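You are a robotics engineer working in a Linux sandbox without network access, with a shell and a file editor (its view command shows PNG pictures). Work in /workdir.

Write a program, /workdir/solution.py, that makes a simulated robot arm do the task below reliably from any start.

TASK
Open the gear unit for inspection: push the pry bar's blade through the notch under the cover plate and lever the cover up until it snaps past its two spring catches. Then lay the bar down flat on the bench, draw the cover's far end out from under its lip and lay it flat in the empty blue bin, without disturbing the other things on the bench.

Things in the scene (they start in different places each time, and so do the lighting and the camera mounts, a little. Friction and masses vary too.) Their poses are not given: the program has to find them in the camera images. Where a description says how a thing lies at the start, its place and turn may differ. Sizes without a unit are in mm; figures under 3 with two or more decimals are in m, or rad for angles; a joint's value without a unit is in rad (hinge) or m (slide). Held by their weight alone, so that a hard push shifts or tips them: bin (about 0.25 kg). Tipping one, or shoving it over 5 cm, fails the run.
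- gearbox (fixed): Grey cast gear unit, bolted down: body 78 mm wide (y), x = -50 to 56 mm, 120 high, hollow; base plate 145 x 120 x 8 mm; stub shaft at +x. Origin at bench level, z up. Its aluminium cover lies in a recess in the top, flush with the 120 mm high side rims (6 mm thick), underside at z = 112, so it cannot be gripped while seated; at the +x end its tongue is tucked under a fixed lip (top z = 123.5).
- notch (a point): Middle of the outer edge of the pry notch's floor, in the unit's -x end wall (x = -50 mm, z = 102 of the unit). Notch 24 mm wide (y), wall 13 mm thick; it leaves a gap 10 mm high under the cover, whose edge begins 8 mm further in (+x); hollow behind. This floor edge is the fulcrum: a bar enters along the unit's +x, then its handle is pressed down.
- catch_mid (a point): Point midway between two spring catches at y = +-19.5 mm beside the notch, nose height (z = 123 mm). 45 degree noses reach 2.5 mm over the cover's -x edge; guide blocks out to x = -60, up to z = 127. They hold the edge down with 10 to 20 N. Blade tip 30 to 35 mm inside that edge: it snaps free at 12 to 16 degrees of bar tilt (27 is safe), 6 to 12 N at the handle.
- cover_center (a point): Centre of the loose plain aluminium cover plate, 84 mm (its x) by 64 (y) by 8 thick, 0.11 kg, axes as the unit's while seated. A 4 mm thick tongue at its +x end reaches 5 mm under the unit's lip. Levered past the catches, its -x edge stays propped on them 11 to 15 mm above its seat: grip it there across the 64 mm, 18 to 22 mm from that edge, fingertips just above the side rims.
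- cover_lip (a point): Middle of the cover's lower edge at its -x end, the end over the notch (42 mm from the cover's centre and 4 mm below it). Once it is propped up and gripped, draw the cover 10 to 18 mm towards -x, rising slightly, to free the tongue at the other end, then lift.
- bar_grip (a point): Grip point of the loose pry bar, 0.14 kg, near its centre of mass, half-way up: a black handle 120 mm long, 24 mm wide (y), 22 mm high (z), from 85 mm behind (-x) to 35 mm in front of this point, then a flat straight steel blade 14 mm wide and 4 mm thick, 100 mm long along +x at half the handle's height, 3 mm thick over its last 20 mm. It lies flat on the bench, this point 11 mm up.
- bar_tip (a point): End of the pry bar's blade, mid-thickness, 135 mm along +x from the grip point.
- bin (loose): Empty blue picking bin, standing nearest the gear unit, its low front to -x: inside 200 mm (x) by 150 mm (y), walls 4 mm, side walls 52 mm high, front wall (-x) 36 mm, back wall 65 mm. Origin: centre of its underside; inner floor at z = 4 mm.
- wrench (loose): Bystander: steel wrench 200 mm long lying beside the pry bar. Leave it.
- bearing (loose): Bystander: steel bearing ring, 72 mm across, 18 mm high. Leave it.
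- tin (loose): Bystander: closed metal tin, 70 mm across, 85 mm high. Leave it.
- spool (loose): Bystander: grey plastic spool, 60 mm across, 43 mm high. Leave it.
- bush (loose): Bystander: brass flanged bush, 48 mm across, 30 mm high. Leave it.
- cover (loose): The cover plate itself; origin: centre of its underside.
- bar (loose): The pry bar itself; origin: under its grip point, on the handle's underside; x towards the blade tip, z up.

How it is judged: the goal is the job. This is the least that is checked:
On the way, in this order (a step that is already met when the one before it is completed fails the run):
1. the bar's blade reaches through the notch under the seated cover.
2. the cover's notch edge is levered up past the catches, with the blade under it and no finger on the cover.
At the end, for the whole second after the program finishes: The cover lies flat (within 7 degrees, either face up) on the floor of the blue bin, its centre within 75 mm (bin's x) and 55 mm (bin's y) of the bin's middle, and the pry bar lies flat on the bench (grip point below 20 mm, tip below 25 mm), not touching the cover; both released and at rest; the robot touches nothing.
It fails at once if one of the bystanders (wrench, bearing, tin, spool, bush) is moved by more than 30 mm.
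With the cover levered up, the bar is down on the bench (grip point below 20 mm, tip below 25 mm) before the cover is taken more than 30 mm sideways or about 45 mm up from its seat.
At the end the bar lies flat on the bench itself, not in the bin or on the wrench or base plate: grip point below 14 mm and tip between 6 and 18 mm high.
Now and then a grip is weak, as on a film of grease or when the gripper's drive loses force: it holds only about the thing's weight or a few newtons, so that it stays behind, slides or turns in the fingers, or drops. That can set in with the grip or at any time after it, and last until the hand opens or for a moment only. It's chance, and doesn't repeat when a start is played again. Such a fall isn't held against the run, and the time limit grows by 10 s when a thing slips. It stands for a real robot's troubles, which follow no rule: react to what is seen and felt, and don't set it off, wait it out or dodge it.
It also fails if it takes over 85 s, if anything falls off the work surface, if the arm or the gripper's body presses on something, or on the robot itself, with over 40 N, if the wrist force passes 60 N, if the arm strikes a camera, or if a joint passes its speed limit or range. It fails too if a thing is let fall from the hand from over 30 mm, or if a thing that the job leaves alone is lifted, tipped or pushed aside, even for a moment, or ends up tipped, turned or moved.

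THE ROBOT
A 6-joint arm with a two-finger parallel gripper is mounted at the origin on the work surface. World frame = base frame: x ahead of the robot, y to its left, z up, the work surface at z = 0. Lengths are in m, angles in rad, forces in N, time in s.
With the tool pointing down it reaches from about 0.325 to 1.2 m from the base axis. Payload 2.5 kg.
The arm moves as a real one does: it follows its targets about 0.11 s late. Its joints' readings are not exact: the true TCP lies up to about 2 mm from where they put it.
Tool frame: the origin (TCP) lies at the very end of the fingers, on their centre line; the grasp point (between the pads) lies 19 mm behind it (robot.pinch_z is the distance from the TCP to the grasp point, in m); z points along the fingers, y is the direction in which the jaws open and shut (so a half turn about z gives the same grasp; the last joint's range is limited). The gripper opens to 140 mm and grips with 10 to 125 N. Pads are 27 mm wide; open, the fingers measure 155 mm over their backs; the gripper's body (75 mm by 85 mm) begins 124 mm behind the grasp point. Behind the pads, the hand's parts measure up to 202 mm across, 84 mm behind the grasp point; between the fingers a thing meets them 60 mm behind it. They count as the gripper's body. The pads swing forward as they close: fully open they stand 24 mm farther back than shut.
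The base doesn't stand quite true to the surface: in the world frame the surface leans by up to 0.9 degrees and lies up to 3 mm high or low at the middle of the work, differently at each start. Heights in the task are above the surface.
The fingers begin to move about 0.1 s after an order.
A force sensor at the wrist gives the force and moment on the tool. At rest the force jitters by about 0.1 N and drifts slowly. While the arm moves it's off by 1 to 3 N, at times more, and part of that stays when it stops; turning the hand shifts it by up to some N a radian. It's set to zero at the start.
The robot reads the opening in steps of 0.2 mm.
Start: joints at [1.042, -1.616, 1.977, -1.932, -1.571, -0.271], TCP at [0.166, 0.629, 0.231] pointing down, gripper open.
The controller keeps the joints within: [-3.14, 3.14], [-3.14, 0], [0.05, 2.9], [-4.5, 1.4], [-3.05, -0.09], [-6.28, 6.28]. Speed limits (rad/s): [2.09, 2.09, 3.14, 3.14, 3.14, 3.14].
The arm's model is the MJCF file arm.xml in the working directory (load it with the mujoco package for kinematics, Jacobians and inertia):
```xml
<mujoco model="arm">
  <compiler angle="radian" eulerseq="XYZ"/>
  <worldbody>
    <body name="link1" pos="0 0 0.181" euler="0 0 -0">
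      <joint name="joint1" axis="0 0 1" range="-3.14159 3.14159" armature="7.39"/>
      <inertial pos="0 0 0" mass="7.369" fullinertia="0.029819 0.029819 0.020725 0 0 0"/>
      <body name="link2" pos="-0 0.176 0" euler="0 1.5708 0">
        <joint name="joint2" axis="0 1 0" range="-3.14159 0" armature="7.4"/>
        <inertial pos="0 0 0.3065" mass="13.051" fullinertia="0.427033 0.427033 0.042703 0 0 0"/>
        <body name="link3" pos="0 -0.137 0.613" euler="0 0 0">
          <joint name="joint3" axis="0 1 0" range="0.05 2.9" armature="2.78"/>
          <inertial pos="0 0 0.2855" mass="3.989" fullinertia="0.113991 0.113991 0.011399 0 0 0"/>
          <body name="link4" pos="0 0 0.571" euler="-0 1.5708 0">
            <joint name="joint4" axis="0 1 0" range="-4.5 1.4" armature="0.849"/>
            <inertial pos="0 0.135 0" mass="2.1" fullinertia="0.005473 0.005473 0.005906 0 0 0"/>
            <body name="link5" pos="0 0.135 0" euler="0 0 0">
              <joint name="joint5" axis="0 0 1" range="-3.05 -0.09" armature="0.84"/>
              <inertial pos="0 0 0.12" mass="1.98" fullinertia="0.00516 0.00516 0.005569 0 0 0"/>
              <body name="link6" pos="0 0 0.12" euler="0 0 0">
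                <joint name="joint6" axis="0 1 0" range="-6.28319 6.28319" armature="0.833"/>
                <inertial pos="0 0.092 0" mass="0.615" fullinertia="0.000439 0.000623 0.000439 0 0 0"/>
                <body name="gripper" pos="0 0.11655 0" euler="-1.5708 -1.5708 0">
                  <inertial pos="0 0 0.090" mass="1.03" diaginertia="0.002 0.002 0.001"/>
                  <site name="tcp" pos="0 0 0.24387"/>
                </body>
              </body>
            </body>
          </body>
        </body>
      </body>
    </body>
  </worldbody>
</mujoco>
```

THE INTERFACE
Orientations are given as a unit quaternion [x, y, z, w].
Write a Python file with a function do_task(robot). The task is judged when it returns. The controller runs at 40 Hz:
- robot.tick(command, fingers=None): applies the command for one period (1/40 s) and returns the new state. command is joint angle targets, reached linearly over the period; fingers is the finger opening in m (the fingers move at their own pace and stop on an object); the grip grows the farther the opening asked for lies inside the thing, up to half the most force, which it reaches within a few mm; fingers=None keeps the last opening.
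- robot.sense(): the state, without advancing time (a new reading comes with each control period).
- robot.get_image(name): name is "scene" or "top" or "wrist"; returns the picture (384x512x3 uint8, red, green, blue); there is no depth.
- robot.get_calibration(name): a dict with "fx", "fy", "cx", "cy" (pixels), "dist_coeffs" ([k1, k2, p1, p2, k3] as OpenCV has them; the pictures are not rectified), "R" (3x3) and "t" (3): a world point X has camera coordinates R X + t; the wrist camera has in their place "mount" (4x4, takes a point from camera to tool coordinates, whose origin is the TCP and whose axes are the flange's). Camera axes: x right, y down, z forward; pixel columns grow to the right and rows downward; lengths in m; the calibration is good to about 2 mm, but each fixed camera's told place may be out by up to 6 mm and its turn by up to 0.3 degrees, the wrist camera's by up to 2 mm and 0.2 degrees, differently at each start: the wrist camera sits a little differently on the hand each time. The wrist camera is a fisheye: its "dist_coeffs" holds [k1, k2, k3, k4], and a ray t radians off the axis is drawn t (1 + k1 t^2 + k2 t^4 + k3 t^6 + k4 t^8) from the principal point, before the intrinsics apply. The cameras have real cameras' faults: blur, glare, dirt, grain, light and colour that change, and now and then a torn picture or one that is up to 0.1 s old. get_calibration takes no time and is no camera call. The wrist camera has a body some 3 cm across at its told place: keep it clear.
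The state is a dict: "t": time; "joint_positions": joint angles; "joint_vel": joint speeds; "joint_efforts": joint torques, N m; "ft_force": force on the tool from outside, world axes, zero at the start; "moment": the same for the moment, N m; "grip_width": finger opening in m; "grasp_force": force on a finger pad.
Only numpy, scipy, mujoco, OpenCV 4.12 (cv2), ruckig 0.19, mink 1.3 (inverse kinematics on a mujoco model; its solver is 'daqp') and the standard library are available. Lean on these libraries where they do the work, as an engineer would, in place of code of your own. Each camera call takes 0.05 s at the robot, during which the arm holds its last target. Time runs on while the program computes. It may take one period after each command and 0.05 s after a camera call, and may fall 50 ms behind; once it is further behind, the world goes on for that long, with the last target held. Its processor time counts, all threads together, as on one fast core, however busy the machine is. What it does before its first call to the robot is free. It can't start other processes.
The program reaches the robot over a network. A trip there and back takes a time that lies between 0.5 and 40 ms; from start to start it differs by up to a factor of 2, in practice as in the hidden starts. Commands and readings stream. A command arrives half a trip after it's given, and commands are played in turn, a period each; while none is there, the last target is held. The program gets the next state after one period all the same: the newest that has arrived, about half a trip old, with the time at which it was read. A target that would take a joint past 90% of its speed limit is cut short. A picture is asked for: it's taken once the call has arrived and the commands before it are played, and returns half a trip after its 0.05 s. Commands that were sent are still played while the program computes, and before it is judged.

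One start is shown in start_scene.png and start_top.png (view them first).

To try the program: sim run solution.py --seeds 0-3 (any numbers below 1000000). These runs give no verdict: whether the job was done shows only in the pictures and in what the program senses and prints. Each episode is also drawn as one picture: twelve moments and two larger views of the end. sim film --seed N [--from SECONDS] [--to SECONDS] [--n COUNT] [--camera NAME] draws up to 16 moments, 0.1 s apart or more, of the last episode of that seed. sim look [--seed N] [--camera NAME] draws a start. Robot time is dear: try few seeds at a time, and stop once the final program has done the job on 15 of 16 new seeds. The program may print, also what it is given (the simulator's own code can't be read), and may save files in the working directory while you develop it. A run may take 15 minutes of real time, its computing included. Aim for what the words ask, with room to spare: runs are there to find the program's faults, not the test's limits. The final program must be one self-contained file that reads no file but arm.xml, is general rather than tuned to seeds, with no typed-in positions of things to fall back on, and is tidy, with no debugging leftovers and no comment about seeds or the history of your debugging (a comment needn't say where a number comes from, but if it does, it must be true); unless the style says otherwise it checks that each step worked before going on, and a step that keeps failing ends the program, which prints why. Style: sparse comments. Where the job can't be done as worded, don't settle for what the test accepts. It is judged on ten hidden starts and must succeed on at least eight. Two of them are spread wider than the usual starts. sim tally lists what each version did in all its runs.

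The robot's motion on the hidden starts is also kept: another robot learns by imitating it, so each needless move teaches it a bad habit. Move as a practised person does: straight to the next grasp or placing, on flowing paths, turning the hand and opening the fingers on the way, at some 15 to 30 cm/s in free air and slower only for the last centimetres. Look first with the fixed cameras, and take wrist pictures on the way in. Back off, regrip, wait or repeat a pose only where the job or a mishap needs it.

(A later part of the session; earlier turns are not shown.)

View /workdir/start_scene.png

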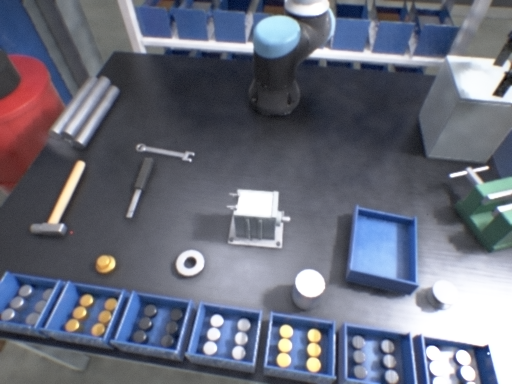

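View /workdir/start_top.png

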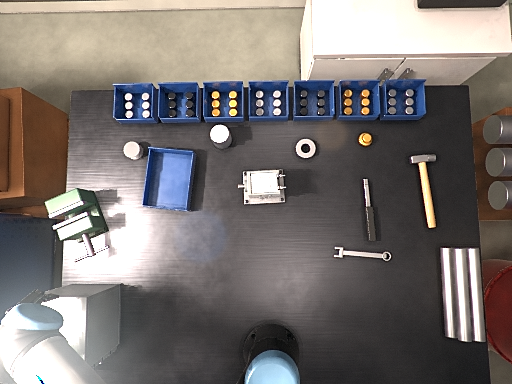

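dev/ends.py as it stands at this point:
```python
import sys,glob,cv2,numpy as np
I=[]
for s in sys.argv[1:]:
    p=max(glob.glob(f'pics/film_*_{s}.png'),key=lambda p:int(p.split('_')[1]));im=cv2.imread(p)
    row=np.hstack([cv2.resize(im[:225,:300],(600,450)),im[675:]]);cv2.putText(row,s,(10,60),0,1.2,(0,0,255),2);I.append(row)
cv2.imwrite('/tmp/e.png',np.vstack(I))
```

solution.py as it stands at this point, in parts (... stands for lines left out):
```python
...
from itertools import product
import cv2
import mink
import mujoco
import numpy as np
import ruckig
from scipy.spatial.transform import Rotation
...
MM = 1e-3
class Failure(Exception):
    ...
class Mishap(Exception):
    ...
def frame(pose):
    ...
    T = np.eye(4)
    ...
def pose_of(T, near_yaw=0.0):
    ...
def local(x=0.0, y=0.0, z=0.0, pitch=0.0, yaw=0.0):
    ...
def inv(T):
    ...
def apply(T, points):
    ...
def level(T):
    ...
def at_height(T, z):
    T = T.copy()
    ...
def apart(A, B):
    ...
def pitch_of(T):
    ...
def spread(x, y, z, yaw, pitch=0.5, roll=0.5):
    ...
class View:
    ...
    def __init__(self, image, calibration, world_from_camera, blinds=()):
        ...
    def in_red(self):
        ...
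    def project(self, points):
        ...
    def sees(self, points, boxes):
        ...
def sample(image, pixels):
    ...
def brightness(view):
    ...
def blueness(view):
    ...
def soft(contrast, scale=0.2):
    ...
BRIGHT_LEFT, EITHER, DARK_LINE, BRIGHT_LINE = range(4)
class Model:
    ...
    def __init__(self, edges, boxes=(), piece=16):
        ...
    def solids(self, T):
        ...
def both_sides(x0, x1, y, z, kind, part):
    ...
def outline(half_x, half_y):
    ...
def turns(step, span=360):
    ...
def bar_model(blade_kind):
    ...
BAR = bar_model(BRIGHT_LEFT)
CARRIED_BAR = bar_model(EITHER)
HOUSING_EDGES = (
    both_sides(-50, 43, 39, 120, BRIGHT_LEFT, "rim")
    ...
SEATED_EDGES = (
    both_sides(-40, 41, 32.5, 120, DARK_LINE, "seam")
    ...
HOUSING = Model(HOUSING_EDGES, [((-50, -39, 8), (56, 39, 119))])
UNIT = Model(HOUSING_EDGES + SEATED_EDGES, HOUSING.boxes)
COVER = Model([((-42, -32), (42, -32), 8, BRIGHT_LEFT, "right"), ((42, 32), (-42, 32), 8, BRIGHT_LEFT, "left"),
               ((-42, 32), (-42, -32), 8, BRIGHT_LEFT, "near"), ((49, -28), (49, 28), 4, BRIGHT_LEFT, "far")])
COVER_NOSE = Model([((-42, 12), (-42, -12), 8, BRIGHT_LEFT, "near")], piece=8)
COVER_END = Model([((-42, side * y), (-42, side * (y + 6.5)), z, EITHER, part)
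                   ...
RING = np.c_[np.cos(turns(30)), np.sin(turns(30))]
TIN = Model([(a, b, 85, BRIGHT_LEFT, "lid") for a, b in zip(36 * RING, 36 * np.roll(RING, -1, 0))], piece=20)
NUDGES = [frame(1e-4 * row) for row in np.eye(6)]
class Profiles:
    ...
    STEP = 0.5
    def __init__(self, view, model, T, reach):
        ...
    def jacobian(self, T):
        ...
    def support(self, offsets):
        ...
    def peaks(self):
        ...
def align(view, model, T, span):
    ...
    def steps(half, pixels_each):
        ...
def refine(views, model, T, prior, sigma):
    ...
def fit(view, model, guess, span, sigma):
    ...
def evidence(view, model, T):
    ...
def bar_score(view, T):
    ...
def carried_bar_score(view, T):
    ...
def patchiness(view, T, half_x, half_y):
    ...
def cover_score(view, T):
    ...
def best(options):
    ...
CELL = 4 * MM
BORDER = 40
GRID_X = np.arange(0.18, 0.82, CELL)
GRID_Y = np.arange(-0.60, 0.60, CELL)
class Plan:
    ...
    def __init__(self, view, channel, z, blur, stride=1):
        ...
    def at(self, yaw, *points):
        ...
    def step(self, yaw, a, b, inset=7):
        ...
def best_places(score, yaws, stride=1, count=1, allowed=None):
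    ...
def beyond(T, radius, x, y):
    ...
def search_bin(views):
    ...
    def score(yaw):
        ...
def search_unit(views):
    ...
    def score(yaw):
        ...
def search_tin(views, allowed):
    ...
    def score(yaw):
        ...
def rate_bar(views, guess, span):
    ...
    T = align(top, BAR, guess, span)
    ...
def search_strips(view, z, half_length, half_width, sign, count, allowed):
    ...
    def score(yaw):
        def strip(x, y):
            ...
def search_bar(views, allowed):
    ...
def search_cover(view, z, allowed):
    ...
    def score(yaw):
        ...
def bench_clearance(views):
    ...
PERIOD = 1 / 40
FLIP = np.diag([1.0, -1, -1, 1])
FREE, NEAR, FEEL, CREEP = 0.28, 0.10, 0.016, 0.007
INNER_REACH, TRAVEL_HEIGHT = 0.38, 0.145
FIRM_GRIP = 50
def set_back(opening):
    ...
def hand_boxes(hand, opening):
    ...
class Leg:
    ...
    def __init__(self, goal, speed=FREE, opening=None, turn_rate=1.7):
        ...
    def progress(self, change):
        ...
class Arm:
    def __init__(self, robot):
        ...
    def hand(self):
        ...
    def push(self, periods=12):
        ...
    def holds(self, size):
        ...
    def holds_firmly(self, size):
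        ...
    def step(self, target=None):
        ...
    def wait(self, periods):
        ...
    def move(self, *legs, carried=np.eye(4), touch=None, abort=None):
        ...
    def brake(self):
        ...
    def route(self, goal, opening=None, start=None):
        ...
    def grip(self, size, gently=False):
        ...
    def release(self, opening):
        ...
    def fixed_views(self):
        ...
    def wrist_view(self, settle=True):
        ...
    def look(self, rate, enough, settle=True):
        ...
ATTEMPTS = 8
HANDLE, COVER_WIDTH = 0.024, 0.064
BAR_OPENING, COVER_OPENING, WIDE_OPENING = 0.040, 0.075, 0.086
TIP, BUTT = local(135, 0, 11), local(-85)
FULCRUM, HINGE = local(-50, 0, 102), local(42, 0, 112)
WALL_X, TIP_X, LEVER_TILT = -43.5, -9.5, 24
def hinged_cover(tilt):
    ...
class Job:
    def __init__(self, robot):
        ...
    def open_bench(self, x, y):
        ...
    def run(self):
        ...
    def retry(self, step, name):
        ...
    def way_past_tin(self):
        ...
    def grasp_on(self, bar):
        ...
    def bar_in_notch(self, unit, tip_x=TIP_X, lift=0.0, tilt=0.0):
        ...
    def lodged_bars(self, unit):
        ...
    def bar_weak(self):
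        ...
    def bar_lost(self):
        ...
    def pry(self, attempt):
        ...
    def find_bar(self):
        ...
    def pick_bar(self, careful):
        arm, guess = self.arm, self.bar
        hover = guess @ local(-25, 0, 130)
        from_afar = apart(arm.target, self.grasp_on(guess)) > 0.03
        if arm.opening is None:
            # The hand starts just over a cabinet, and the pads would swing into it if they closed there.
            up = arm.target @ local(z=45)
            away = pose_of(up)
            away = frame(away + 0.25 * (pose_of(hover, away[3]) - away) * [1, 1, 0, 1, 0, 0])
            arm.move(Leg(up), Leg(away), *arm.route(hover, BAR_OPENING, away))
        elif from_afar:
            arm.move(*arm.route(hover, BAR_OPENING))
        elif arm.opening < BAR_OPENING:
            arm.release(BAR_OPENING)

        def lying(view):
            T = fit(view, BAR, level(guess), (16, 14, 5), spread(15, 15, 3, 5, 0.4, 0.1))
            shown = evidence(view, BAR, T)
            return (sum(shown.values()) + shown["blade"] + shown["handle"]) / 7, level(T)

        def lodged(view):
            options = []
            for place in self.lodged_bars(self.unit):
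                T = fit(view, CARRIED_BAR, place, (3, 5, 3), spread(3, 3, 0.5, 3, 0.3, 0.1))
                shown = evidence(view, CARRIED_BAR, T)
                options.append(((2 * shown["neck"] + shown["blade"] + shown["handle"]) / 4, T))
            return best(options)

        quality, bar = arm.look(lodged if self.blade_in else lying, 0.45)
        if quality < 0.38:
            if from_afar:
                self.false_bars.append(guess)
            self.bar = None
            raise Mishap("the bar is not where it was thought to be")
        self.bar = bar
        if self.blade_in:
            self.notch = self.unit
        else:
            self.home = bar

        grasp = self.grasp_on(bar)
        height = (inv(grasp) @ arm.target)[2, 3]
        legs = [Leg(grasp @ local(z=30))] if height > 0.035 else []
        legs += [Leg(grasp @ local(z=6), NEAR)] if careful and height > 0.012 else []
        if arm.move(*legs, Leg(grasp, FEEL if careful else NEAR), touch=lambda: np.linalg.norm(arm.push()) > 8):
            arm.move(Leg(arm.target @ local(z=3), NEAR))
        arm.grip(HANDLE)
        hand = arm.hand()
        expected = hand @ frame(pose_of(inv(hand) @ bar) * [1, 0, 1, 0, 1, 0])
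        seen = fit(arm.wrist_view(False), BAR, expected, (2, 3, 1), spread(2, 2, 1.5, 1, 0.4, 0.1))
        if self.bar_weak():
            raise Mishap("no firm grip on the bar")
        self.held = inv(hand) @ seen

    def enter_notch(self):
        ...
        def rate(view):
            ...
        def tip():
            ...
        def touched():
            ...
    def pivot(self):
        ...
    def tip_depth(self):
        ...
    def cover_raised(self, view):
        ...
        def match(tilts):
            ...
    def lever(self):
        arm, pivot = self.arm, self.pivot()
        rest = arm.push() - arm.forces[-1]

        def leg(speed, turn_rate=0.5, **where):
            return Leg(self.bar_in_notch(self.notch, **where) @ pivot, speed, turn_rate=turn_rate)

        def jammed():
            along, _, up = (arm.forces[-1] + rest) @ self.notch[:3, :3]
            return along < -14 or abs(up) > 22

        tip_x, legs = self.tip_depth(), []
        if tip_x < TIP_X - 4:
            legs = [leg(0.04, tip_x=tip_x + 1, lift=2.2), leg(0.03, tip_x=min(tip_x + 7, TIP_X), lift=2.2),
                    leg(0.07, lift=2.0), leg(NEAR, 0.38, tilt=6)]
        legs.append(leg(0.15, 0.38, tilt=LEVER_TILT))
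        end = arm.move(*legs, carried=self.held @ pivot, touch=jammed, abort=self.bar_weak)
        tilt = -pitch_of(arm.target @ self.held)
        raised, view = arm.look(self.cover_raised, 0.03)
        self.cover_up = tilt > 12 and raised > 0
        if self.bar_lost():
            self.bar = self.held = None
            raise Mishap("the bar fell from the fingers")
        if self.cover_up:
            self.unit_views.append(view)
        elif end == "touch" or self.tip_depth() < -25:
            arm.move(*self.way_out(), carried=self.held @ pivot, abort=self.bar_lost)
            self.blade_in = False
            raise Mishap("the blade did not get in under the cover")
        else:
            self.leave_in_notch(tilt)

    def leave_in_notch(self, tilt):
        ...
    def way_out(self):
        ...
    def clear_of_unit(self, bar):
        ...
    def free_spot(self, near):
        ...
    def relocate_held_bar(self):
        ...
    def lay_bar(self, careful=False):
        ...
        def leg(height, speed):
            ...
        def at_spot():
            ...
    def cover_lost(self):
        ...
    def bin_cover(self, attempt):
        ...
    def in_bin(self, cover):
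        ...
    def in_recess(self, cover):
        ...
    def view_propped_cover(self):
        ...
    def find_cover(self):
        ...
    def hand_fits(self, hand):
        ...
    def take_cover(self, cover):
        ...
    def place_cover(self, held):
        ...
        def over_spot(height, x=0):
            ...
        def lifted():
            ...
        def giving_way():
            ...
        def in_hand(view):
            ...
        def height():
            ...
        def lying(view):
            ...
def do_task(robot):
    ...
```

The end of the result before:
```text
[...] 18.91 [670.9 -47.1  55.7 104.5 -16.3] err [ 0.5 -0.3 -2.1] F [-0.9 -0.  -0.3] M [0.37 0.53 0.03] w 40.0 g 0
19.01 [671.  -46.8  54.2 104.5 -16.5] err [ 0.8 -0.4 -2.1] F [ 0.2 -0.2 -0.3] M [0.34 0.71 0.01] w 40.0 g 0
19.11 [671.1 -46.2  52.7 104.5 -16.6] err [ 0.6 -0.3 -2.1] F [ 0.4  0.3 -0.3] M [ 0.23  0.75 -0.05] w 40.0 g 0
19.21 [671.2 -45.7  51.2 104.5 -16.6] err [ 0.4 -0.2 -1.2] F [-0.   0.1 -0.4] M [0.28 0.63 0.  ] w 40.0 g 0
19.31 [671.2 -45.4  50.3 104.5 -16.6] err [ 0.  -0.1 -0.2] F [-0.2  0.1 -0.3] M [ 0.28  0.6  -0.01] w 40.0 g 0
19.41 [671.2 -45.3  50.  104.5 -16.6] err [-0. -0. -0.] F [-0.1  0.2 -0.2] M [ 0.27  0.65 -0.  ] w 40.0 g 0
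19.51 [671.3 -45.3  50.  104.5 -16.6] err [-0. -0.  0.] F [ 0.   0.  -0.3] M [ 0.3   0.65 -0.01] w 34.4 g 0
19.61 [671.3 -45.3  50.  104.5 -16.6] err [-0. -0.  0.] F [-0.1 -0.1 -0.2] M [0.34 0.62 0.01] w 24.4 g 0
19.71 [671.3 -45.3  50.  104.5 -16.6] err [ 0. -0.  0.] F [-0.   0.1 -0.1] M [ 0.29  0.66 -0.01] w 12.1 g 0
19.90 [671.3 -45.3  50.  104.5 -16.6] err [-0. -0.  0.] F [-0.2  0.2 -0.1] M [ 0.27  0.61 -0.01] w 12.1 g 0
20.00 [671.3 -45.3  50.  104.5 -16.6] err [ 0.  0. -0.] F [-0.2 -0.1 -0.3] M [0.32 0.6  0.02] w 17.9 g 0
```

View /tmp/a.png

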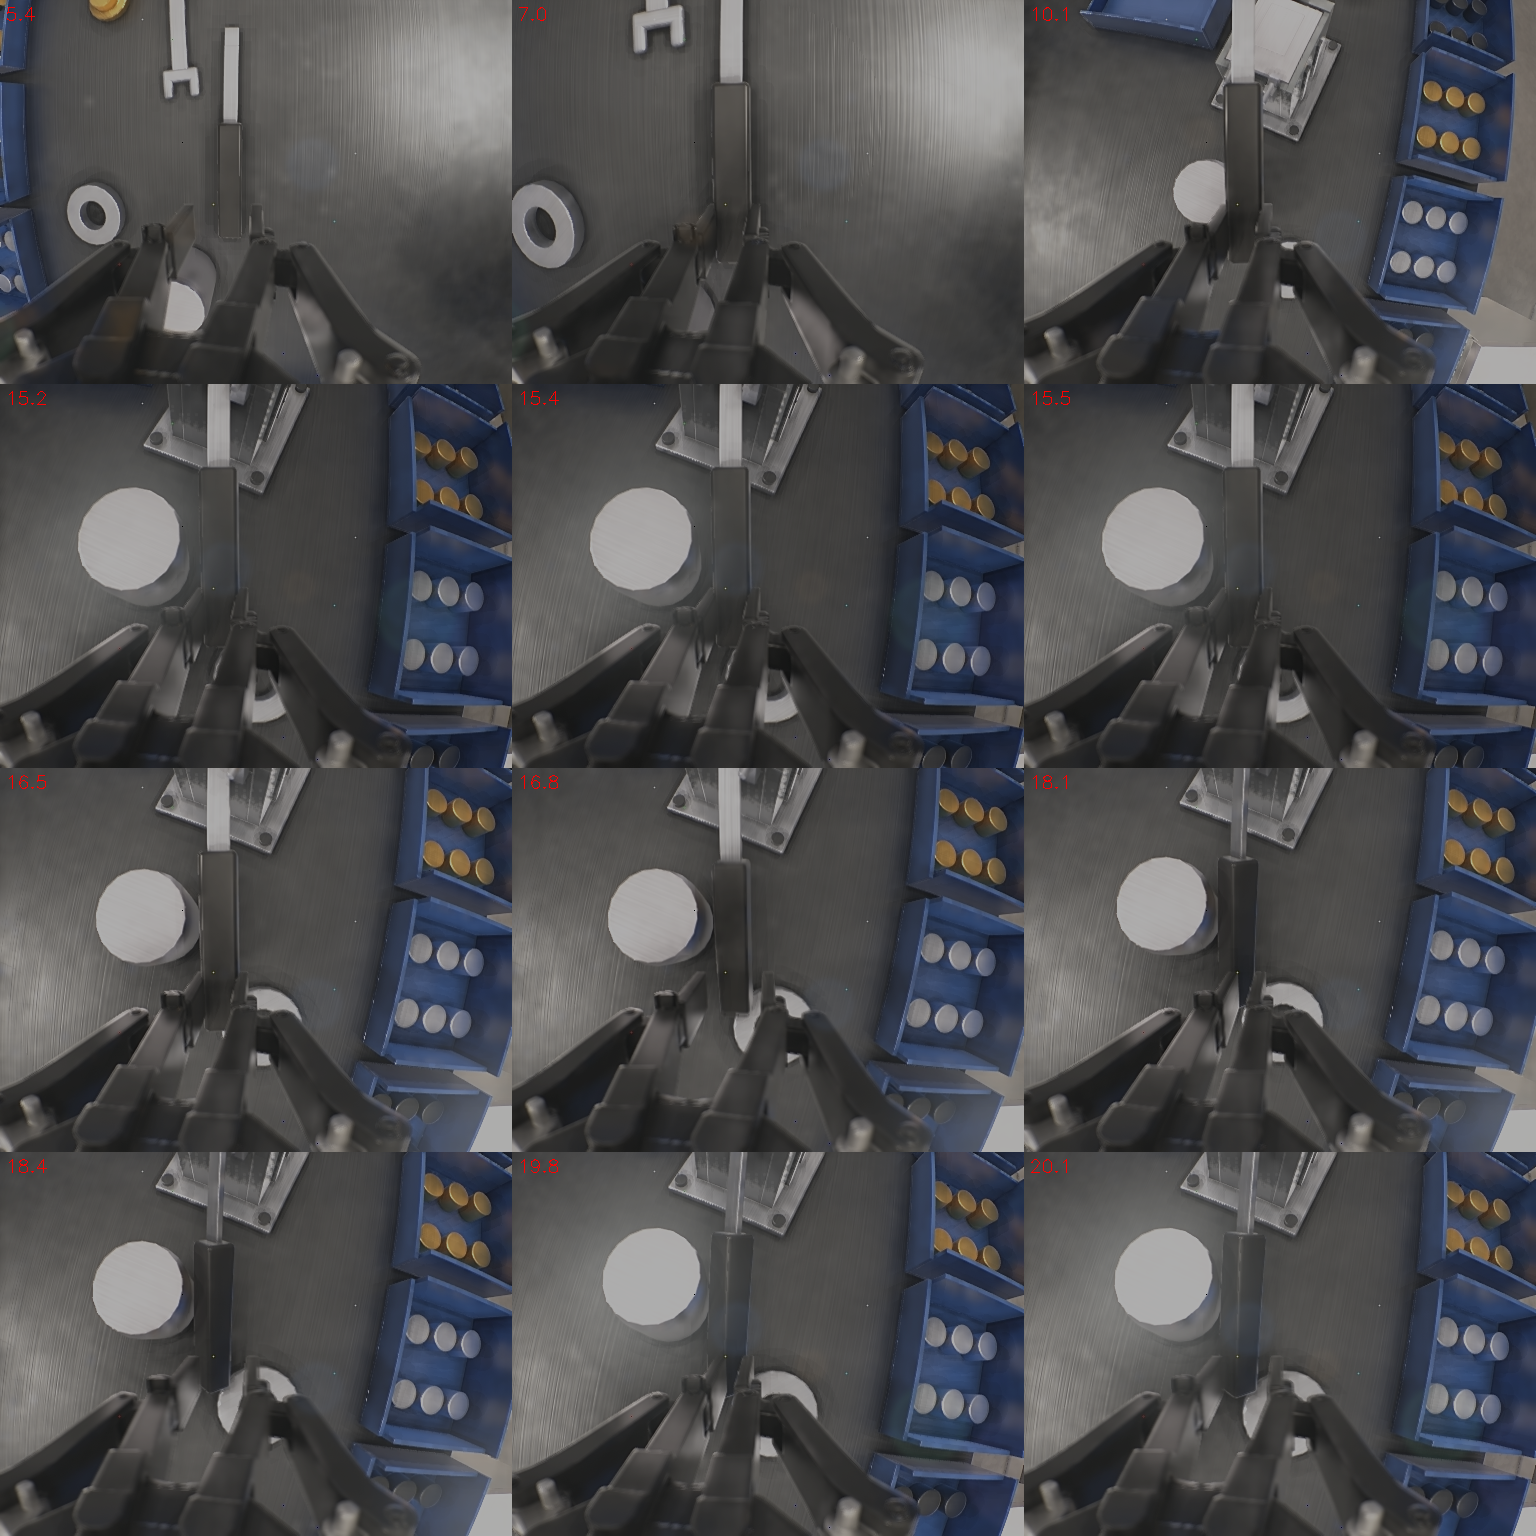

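```bash
cd /workdir && python - <<'E'
s=open('solution.py').read()
def rep(a,b):
    global s
    assert s.count(a)==1,(s.count(a),a)
    s=s.replace(a,b)
rep('''        tilt = -pitch_of(arm.target @ self.held)
        raised, view = arm.look(self.cover_raised, 0.03)
''','''        if self.grip_x < 0 and end is None:
            # From this far back the camera misses the cover; the grip on it will tell whether it is up.
            self.cover_up = True
            return
        tilt = -pitch_of(arm.target @ self.held)
        raised, view = arm.look(self.cover_raised, 0.03)
''')
rep('''        if self.bar_weak():
            raise Mishap("no firm grip on the bar")
''','''        if self.bar_lost():
            self.bar = None
            raise Mishap("the fingers missed the bar")
        if self.bar_weak():
            raise Mishap("no firm grip on the bar")
''')
open('solution.py','w').write(s)
E
sim run dev/rec.py --seeds 203 && sim film --seed 203 --from 13.5 --to 22.5 --n 16 --camera scene
```

```text
seed 203: ran (31.52 s, 0.8 s of it while the program computed)
  peaks (forces smoothed over 0.04 s; joint_speed as a share of its limit): {'wrist_N': 9.95, 'joint_speed': 0.59}
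  printed:
    key c3b1
    7.2 s, prying: the grip on the bar gave way
    done: the cover lies in the bin and the bar on the bench
seed 203 drawn, picture: /workdir/pics/film_117_203.png
1 run
picture: /workdir/pics/part_6_203.png
```

View /workdir/pics/film_117_203.png

```bash
cd /workdir && sim tally | tail -8; sed -n '/^class Job/,/# The cover/p' solution.py
```

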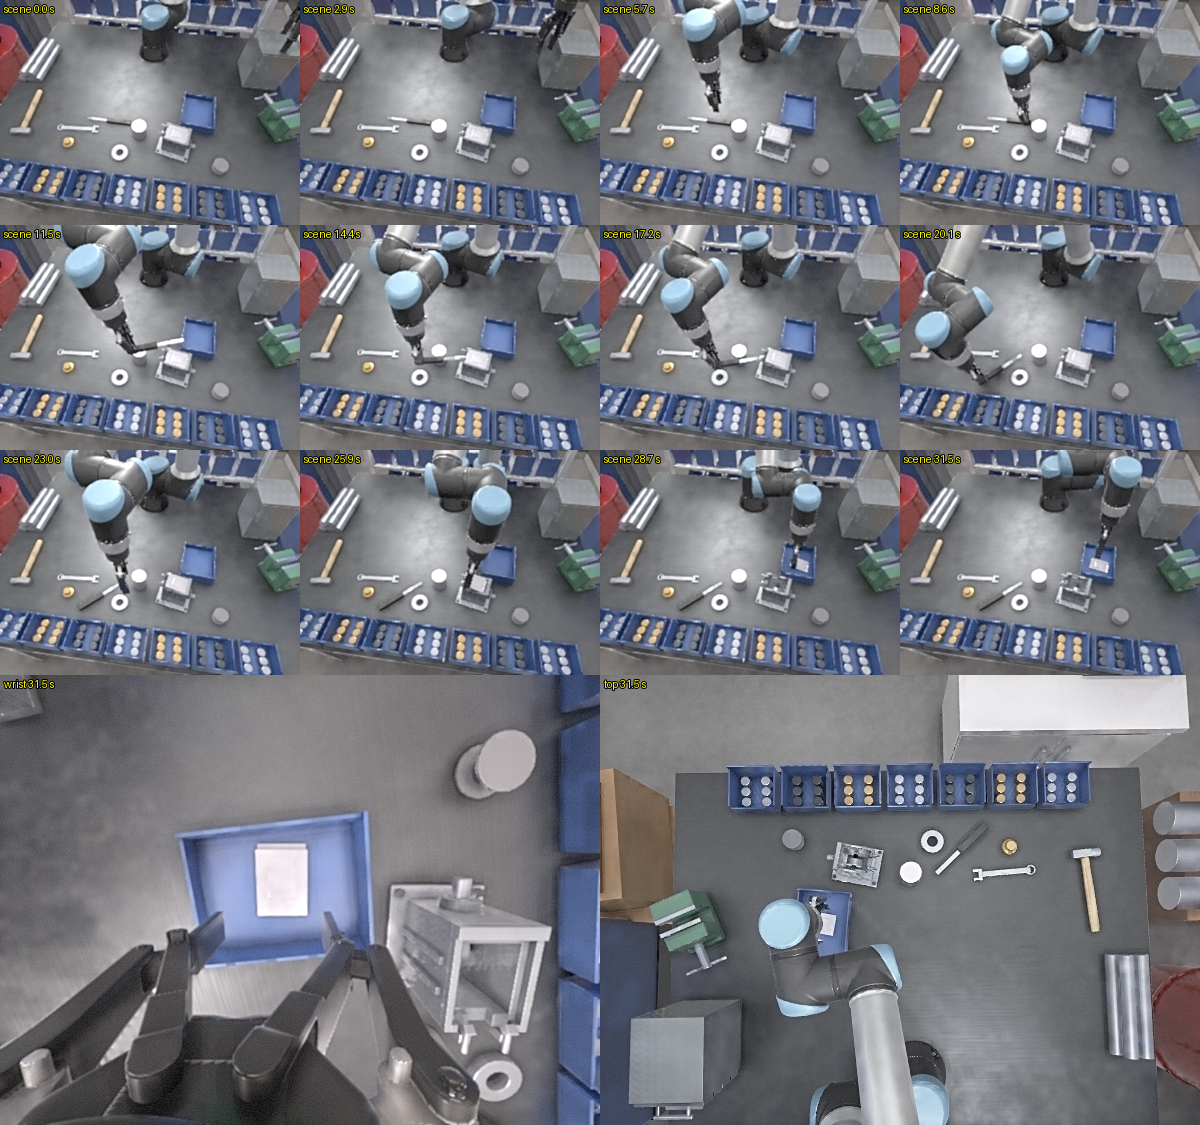

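```text
version 3, dev/grab.py: 55 runs, on seeds 1-23,106,200-230; peak wrist force 0 N, highest fall 0 mm, largest shift of a thing to be left alone 0 mm
version 4, dev/rec.py: 8 runs, on seeds 0,2-7; peak wrist force 62 N, highest fall 3 mm, largest shift of a thing to be left alone 3 mm
version 5, dev/rec.py: 4 runs, on seeds 0-3; peak wrist force 61 N, highest fall 1 mm, largest shift of a thing to be left alone 0 mm
version 6, dev/rec.py: 35 runs, on seeds 8-15,203; peak wrist force 61 N, highest fall 128 mm, largest shift of a thing to be left alone 1 mm
version 7, solution.py: 8 runs, on seeds 100-107; peak wrist force 65 N, highest fall 1 mm, largest shift of a thing to be left alone 0 mm
version 8, solution.py: 4 runs, on seeds 106,203,211,219; peak wrist force 62 N, highest fall 3 mm, largest shift of a thing to be left alone 6 mm
version 9, dev/rec_short.py: 1 runs, on seeds 203; peak wrist force 62 N, highest fall 0 mm, largest shift of a thing to be left alone 4 mm
The program as it stands hasn't run.
class Job:
    def __init__(self, robot):
        self.arm = Arm(robot)
        views = self.arm.fixed_views()
        self.bin = search_bin(views)
        self.unit = self.unit_from_above = self.notch = search_unit(views)
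        self.tin = search_tin(views, self.open_bench)
        self.clearance = bench_clearance(views)
        self.bar = self.home = best(search_bar(views, self.open_bench))[1]
        self.grip_x, self.swing = self.way_past_tin()
        self.held = None
        self.blade_in = self.cover_up = self.cover_lifted = False
        self.unit_views, self.false_bars = [], []
        self.empty_grips = 0

    def open_bench(self, x, y):
        return beyond(self.unit, 0.09, x, y) & beyond(self.bin, 0.12, x, y)

    def run(self):
        for _ in range(2):
            self.retry(self.pry, "prying")
            if self.retry(self.bin_cover, "moving the cover"):
                return
            print("the cover is back in its seat")
            self.cover_up, self.cover_lifted, self.empty_grips = False, False, 0
        raise Failure("the cover does not stay up")

    def retry(self, step, name):
        for attempt in range(ATTEMPTS):
            try:
                return step(attempt)
            except Mishap as mishap:
                print(f"{self.arm.state['t']:.1f} s, {name}: {mishap}")
        raise Failure(f"{name} went wrong {ATTEMPTS} times")

    # The bar

    def way_past_tin(self):
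        """The place to grip the handle (mm) and the bar's yaw in the notch (degrees) that miss the tin."""
        options = []
        for grip_x, swing in product((0, -60), sorted(range(-24, 25), key=abs)):
            bar = self.unit @ local(WALL_X, yaw=swing) @ local(TIP_X - WALL_X) @ inv(TIP)
            tin = (inv(bar) @ self.tin)[:2, 3] / MM
            swept = [((-165, -12), (45, 12)), ((grip_x - 50, -22), (grip_x + 28, 22))]
            room = min(np.linalg.norm(tin - np.clip(tin, low, high)) - 35 for low, high in swept)
            options.append((min(room, 5), grip_x, swing))
        room, grip_x, swing = best(options)
        if room < 2:
            raise Failure("the tin stands where the bar's handle has to go down")
        return grip_x, swing

    def grasp_on(self, bar):
        return bar @ local(self.grip_x, 0, 5.5)

    def bar_in_notch(self, unit, tip_x=TIP_X, lift=0.0, tilt=0.0):
        """The bar with its blade `lift` mm over the notch floor, tilted about the fulcrum."""
        tilted = unit @ FULCRUM @ local(pitch=-tilt) @ inv(FULCRUM)
        return tilted @ local(WALL_X, yaw=self.swing) @ local(tip_x - WALL_X, 0, 104 + lift) @ inv(TIP)

    def lodged_bars(self, unit):
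        """Where the bar comes to rest if let go with its blade in the notch."""
        for tip_x in range(-45, -4, 5):
            inside = tip_x + 50
            tilt = np.arcsin(93 / (220 - inside))
            if inside > 14 and not self.cover_up:
                tilt = min(tilt, np.arcsin(6.5 / inside))
            yield self.bar_in_notch(unit, tip_x, tilt=np.degrees(tilt))

    def bar_weak(self):
        return not self.arm.holds_firmly(HANDLE)

    def bar_lost(self):
        return not self.arm.holds(HANDLE)

    def pry(self, attempt):
        if self.held is not None and self.bar_lost():
            self.held = None
            if apart(self.arm.target, self.grasp_on(self.bar)) > 0.03:
                self.bar = None
        if self.held is not None and not self.blade_in:
            self.lay_bar(careful=True)
            if self.cover_up:
                return
        if self.bar is None:
            self.find_bar()
            if self.cover_up and not self.blade_in and self.clear_of_unit(self.bar):
                return
        if self.held is None:
            self.pick_bar(careful=attempt > 0)
        if not self.cover_up:
            if not self.blade_in:
                self.enter_notch()
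            self.lever()
        self.lay_bar()

    def find_bar(self):
        """Move out of the fixed cameras' way and search the bench and the notch."""
        self.arm.move(*self.arm.route(level(self.unit) @ local(130, 0, 230), BAR_OPENING))
        views = self.arm.fixed_views()
        lodged = best([rate_bar(views, T, (5, 4, 2)) for T in self.lodged_bars(self.unit_from_above)])
        quality, T = best([(score - 0.15 * sum(apart(T, false) < 0.02 for false in self.false_bars), T)
                           for score, T in search_bar(views, self.open_bench) + [lodged]])
        if quality < 0.5:
            raise Mishap("the bar is not in sight")
        self.bar, self.blade_in = T, T is lodged[1]

    def pick_bar(self, careful):
        arm, guess = self.arm, self.bar
        hover = guess @ local(-25, 0, 130)
        from_afar = apart(arm.target, self.grasp_on(guess)) > 0.03
        if arm.opening is None:
            # The hand starts just over a cabinet, and the pads would swing into it if they closed there.
            up = arm.target @ local(z=45)
            away = pose_of(up)
            away = frame(away + 0.25 * (pose_of(hover, away[3]) - away) * [1, 1, 0, 1, 0, 0])
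            arm.move(Leg(up), Leg(away), *arm.route(hover, BAR_OPENING, away))
        elif from_afar:
            arm.move(*arm.route(hover, BAR_OPENING))
        elif arm.opening < BAR_OPENING:
            arm.release(BAR_OPENING)

        def lying(view):
            T = fit(view, BAR, level(guess), (16, 14, 5), spread(15, 15, 3, 5, 0.4, 0.1))
            shown = evidence(view, BAR, T)
            return (sum(shown.values()) + shown["blade"] + shown["handle"]) / 7, level(T)

        def lodged(view):
            options = []
            for place in self.lodged_bars(self.unit):
                T = fit(view, CARRIED_BAR, place, (3, 5, 3), spread(3, 3, 0.5, 3, 0.3, 0.1))
                shown = evidence(view, CARRIED_BAR, T)
                options.append(((2 * shown["neck"] + shown["blade"] + shown["handle"]) / 4, T))
            return best(options)

        quality, bar = arm.look(lodged if self.blade_in else lying, 0.45)
        if quality < 0.38:
            if from_afar:
                self.false_bars.append(guess)
            self.bar = None
            raise Mishap("the bar is not where it was thought to be")
        self.bar = bar
        if self.blade_in:
            self.notch = self.unit
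        else:
            self.home = bar

        grasp = self.grasp_on(bar)
        height = (inv(grasp) @ arm.target)[2, 3]
        legs = [Leg(grasp @ local(z=30))] if height > 0.035 else []
        legs += [Leg(grasp @ local(z=6), NEAR)] if careful and height > 0.012 else []
        if arm.move(*legs, Leg(grasp, FEEL if careful else NEAR), touch=lambda: np.linalg.norm(arm.push()) > 8):
            arm.move(Leg(arm.target @ local(z=3), NEAR))
        arm.grip(HANDLE)
        hand = arm.hand()
        expected = hand @ frame(pose_of(inv(hand) @ bar) * [1, 0, 1, 0, 1, 0])
        seen = fit(arm.wrist_view(False), BAR, expected, (2, 3, 1), spread(2, 2, 1.5, 1, 0.4, 0.1))
        if self.bar_lost():
            self.bar = None
            raise Mishap("the fingers missed the bar")
        if self.bar_weak():
            raise Mishap("no firm grip on the bar")
        self.held = inv(hand) @ seen

    def enter_notch(self):
        """Look at the notch, then slant the tip down onto its floor to learn the floor's height."""
        arm = self.arm
        over_notch = self.bar_in_notch(self.unit, -48, 81) @ local(pitch=-12) @ local(-self.grip_x) @ inv(self.held)
        grasp_height = arm.target[2, 3]
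        end = arm.move(*arm.route(over_notch), abort=self.bar_weak,
                       touch=lambda: self.bar_weak() and arm.hand()[2, 3] < grasp_height + 0.01)
        if end == "touch":
            self.held = None
        if end:
            raise Mishap("the grip on the bar gave way")

        def rate(view):
            expected = arm.hand() @ self.held
            bar = fit(view, CARRIED_BAR, expected, (1, 1.5, 1), spread(1, 1, 0.5, 0.7, 0.5, 0.1))
            in_place = carried_bar_score(view, bar)
            view.blinds += BAR.solids(bar)
            unit = fit(view, UNIT, at_height(level(self.unit), 0), (14, 14, 4), spread(15, 15, 3, 5))
            shown = evidence(view, UNIT, unit)
            in_sight = np.mean([shown[part] for part in ("base", "foot", "end", "rim")])
            return min(in_place, in_sight), in_place, bar, unit, view

        quality, in_place, bar, unit, view = arm.look(rate, 0.3)
        if in_place < 0.25:
            raise Mishap("the bar has moved in the fingers")
        if quality < 0.25:
            raise Mishap("the notch is not in sight")
        self.unit, self.unit_views, self.held = unit, [view], inv(arm.hand()) @ bar

        def tip():
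            return (inv(unit) @ arm.hand() @ self.held @ TIP)[:3, 3] / MM

        def touched():
            return np.linalg.norm(arm.push()) > (2.2 if tip()[2] < 112.5 else 7)

        # A swung blade passes under a catch rod, so it has to come down farther out.
        way_in = [(-58, 19, FREE)] if abs(self.swing) < 9 else [(-82, 25, FREE), (-68, 10, NEAR)]
        way_in += [(-49, 6, 0.05), (-36, -7, FEEL)]
        end = arm.move(*[Leg(self.bar_in_notch(unit, x, lift), speed) for x, lift, speed in way_in],
                       carried=self.held, touch=touched, abort=self.bar_weak)
        along, _, up = arm.push() @ unit[:3, :3]
        error = tip()[2] - 102.7
        if end != "touch" or up < abs(along) or abs(error) > 8:
            if not self.bar_lost():
                arm.move(Leg(arm.target @ local(-40, 0, 5), NEAR))
            raise Mishap("the grip on the bar gave way" if end == "abort" else "the tip did not find the notch floor")
        # A wrong height came from a wrong range along the camera's slanting line of sight.
        self.notch = unit @ local(-0.35 * error, 0, error)
        self.blade_in = True

    def pivot(self):
        """The place on the blade that lies on the fulcrum, in the bar's frame."""
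        return inv(self.bar_in_notch(np.eye(4))) @ FULCRUM

    def tip_depth(self):
        return (inv(self.notch) @ self.arm.target @ self.held @ TIP)[0, 3] / MM

    def cover_raised(self, view):
        """How much better a wrist picture fits a raised cover than a seated one, and the picture."""
        view.blinds += BAR.solids(self.arm.hand() @ self.held)

        def match(tilts):
            return max(np.mean(list(evidence(view, COVER_END, self.unit @ hinged_cover(t)).values())) for t in tilts)

        return match(np.arange(7, 16, 0.5)) - match(np.arange(-1, 2, 0.5)), view

    def lever(self):
        arm, pivot = self.arm, self.pivot()
        rest = arm.push() - arm.forces[-1]

        def leg(speed, turn_rate=0.5, **where):
            return Leg(self.bar_in_notch(self.notch, **where) @ pivot, speed, turn_rate=turn_rate)

        def jammed():
            along, _, up = (arm.forces[-1] + rest) @ self.notch[:3, :3]
            return along < -14 or abs(up) > 22

        tip_x, legs = self.tip_depth(), []
        if tip_x < TIP_X - 4:
            legs = [leg(0.04, tip_x=tip_x + 1, lift=2.2), leg(0.03, tip_x=min(tip_x + 7, TIP_X), lift=2.2),
                    leg(0.07, lift=2.0), leg(NEAR, 0.38, tilt=6)]
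        legs.append(leg(0.15, 0.38, tilt=LEVER_TILT))
        end = arm.move(*legs, carried=self.held @ pivot, touch=jammed, abort=self.bar_weak)
        if self.grip_x < 0 and end is None:
            # From this far back the camera misses the cover; the grip on it will tell whether it is up.
            self.cover_up = True
            return
        tilt = -pitch_of(arm.target @ self.held)
        raised, view = arm.look(self.cover_raised, 0.03)
        self.cover_up = tilt > 12 and raised > 0
        if self.bar_lost():
            self.bar = self.held = None
            raise Mishap("the bar fell from the fingers")
        if self.cover_up:
            self.unit_views.append(view)
        elif end == "touch" or self.tip_depth() < -25:
            arm.move(*self.way_out(), carried=self.held @ pivot, abort=self.bar_lost)
            self.blade_in = False
            raise Mishap("the blade did not get in under the cover")
        else:
            self.leave_in_notch(tilt)

    def leave_in_notch(self, tilt):
        """Let go of the bar for a fresh grip; the seated cover holds it up by its blade."""
        arm, pivot = self.arm, self.pivot()
        resting = min(self.lodged_bars(self.notch), key=lambda T: abs(
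            (inv(self.notch) @ T @ TIP)[0, 3] / MM - self.tip_depth()))
        arm.move(Leg(resting @ pivot, NEAR, turn_rate=0.5), carried=self.held @ pivot)
        self.cover_up = tilt > 12 and arm.look(self.cover_raised, 0)[0] > 0
        if not self.cover_up:
            arm.release(BAR_OPENING)
            self.bar, self.held = resting, None
            raise Mishap("the bar slipped and the cover is still seated")

    def way_out(self):
        """Legs of the pivot that draw the blade out of the notch."""
        tilt = 10 if self.cover_up else 2
        return [Leg(self.bar_in_notch(self.notch, tip_x, 1.8, tilt) @ self.pivot(), speed, turn_rate=0.7)
                for tip_x, speed in ((min(self.tip_depth() + 3, TIP_X), NEAR), (-88, 0.16))]

    def clear_of_unit(self, bar):
        ends = apply(inv(self.unit) @ bar, np.linspace((-85, 0, 0), (35, 0, 0), 7) * MM) / MM
        return np.all((np.abs(ends[:, 0] - 3) > 86) | (np.abs(ends[:, 1]) > 73))

    def free_spot(self, near):
        """The bare place for the bar, on the notch's side of the unit, that is closest to frame near."""
        probes = np.array([(x, 0, 0) for x in range(-85, 136, 20)] + [(self.grip_x, y, 0) for y in (-26, 26)]) * MM
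        shifts = np.stack(np.meshgrid(*[np.arange(-0.24, 0.241, 0.01)] * 2, [0]), -1).reshape(-1, 3)
        here = pose_of(near)
        options = [(-apart(near, self.home) - 0.12 * abs(pose_of(self.home, here[3])[3] - here[3]), self.home)]
        for turn in (0, -15, 15, -30, 30):
            T = near @ local(yaw=turn)
            points, grips = apply(T, probes) + shifts[:, None], self.grasp_on(T)[:3, 3] + shifts
            i, j = (np.rint((points[..., k] - g[0]) / CELL).astype(int) for k, g in enumerate((GRID_X, GRID_Y)))
            inside = (i >= 0) & (i < len(GRID_X)) & (j >= 0) & (j < len(GRID_Y))
            free = inside & (self.clearance[i * inside, j * inside] > 0.02)
            free &= apply(inv(self.unit), points)[..., 0] < -0.09
            free = free.all(1) & (np.hypot(*grips.T[:2]) > INNER_REACH) & beyond(self.tin, 0.1, *grips.T[:2])
            cost = np.where(free, np.linalg.norm(shifts, axis=1) + 0.12 * abs(np.radians(turn)), np.inf)
            options.append((-cost.min(), frame(shifts[cost.argmin()]) @ T))
        return best(options)[1]

    def relocate_held_bar(self):
        view, hand = self.arm.wrist_view(), self.arm.hand()
        guesses = [hand @ self.held @ local(0, 0, 11 + sunk, pitch) @ local(z=-11)
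                   for pitch in sorted(range(-40, 50, 5), key=abs) for sunk in (0, -8, 12)]
        fits = [align(view, CARRIED_BAR, T, (20, 1, 0.5)) for T in guesses]
        quality, T = best([(carried_bar_score(view, T) - 0.001 * rank, T) for rank, T in enumerate(fits)])
        if quality > 0.25:
            self.held = inv(hand) @ T

    def lay_bar(self, careful=False):
        """Set the bar down butt first: that contact is soft, while a flat one is very stiff."""
        arm, pivot, legs = self.arm, self.pivot(), []
        slowly = careful or self.grip_x < 0
        if careful:
            self.relocate_held_bar()
        bar = arm.target @ self.held
        if self.blade_in:
            legs = self.way_out()
            bar = legs[-1].goal @ inv(pivot)
        elif apart(bar @ TIP, self.unit) < 0.09:
            overhang = (inv(self.unit) @ bar @ TIP)[0, 3] / MM + 90
            bar = self.unit @ local(-overhang) @ inv(self.unit) @ bar
            legs = [Leg(bar @ pivot)]
        spot = self.free_spot(at_height(level(bar), (self.unit[2, 3] + self.notch[2, 3]) / 2))
        tilt = np.clip(-4, pitch_of(self.held) - 25, pitch_of(self.held) + 25)

        def leg(height, speed):
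            low_end = BUTT if tilt < 0 else TIP
            return Leg(spot @ local(low_end[0, 3] / MM, 0, height, tilt) @ inv(low_end) @ pivot, speed)

        def at_spot():
            offset = inv(leg(0, FEEL).goal) @ arm.hand() @ self.held @ pivot
            return np.linalg.norm(offset[:2, 3]) < 0.006 and offset[2, 3] < (0.02 if slowly else 0.012)

        if apart(bar, spot) > 0.045:
            if apart(self.tin, bar) < 0.15 and bar[2, 3] < 0.12:
                legs.append(Leg(at_height(level(bar), 0.13) @ pivot))
            legs.append(leg(115 if apart(self.tin, spot) < 0.3 else 70, FREE))
        legs += [leg(16, NEAR), leg(-10, CREEP)] if slowly else [leg(6, FREE), leg(-9, FEEL)]
        end = arm.move(*legs, carried=self.held @ pivot, abort=self.bar_lost,
                       touch=lambda: np.linalg.norm(arm.push(30)) > 18 or arm.push(30)[2] > 3.5 and at_spot())
        self.blade_in = self.blade_in and self.tip_depth() > -55
        if end == "abort":
            self.bar = self.held = None
            raise Mishap("the bar fell from the fingers")
        if not at_spot():
            arm.move(Leg(arm.target @ local(-15, 0, 10), NEAR))
            raise Mishap("the bar met something on its way down")
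        arm.release(BAR_OPENING)
        self.bar, self.held = at_height(level(arm.hand() @ self.held), spot[2, 3]), None

    # The cover
```

```bash
cd /workdir && python - <<'E'
s=open('solution.py').read()
def rep(a,b):
    global s
    assert s.count(a)==1,(s.count(a),a)
    s=s.replace(a,b)
rep('''        if self.grip_x < 0 and end is None:
            # From this far back the camera misses the cover; the grip on it will tell whether it is up.
            self.cover_up = True
            return
''','')
rep('''        self.cover_up = tilt > 12 and raised > 0
''','''        # After a full stroke an unclear picture counts as up: the grip on the cover will tell for sure.
        self.cover_up = tilt > 12 and raised > (0 if end else -0.05)
''')
open('solution.py','w').write(s)
E
awk 'length>120{print FILENAME": "FNR": "length}' solution.py; md5sum solution.py; sim run solution.py --seeds 300-303 && python dev/ends.py 300 301 302 303
```

View /tmp/e.png

```text
42c031d6a558060a189b042ece719eba  solution.py
seed 300: ran (26.68 s, 0.3 s of it while the program computed)
  peaks (forces smoothed over 0.04 s; joint_speed as a share of its limit): {'wrist_N': 14.42, 'joint_speed': 0.55}
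  printed:
    done: the cover lies in the bin and the bar on the bench
seed 301: ran (36.14 s, 0.95 s of it while the program computed)
  peaks (forces smoothed over 0.04 s; joint_speed as a share of its limit): {'wrist_N': 11.08, 'joint_speed': 0.57}
  printed:
    8.9 s, prying: the grip on the bar gave way
    28.6 s, moving the cover: the cover slipped or stuck
    done: the cover lies in the bin and the bar on the bench
seed 302: ran (27.14 s, 0.29 s of it while the program computed)
  peaks (forces smoothed over 0.04 s; joint_speed as a share of its limit): {'wrist_N': 13.35, 'joint_speed': 0.39}
  printed:
    done: the cover lies in the bin and the bar on the bench
seed 303: ran (37.57 s, 0.45 s of it while the program computed)
  peaks (forces smoothed over 0.04 s; joint_speed as a share of its limit): {'wrist_N': 15.07, 'joint_speed': 0.53}
  printed:
    13.3 s, prying: the tip did not find the notch floor
    done: the cover lies in the bin and the bar on the bench
seed 300 drawn, picture: /workdir/pics/film_121_300.png
seed 301 drawn, picture: /workdir/pics/film_121_301.png
seed 302 drawn, picture: /workdir/pics/film_121_302.png
seed 303 drawn, picture: /workdir/pics/film_121_303.png
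4 run
```

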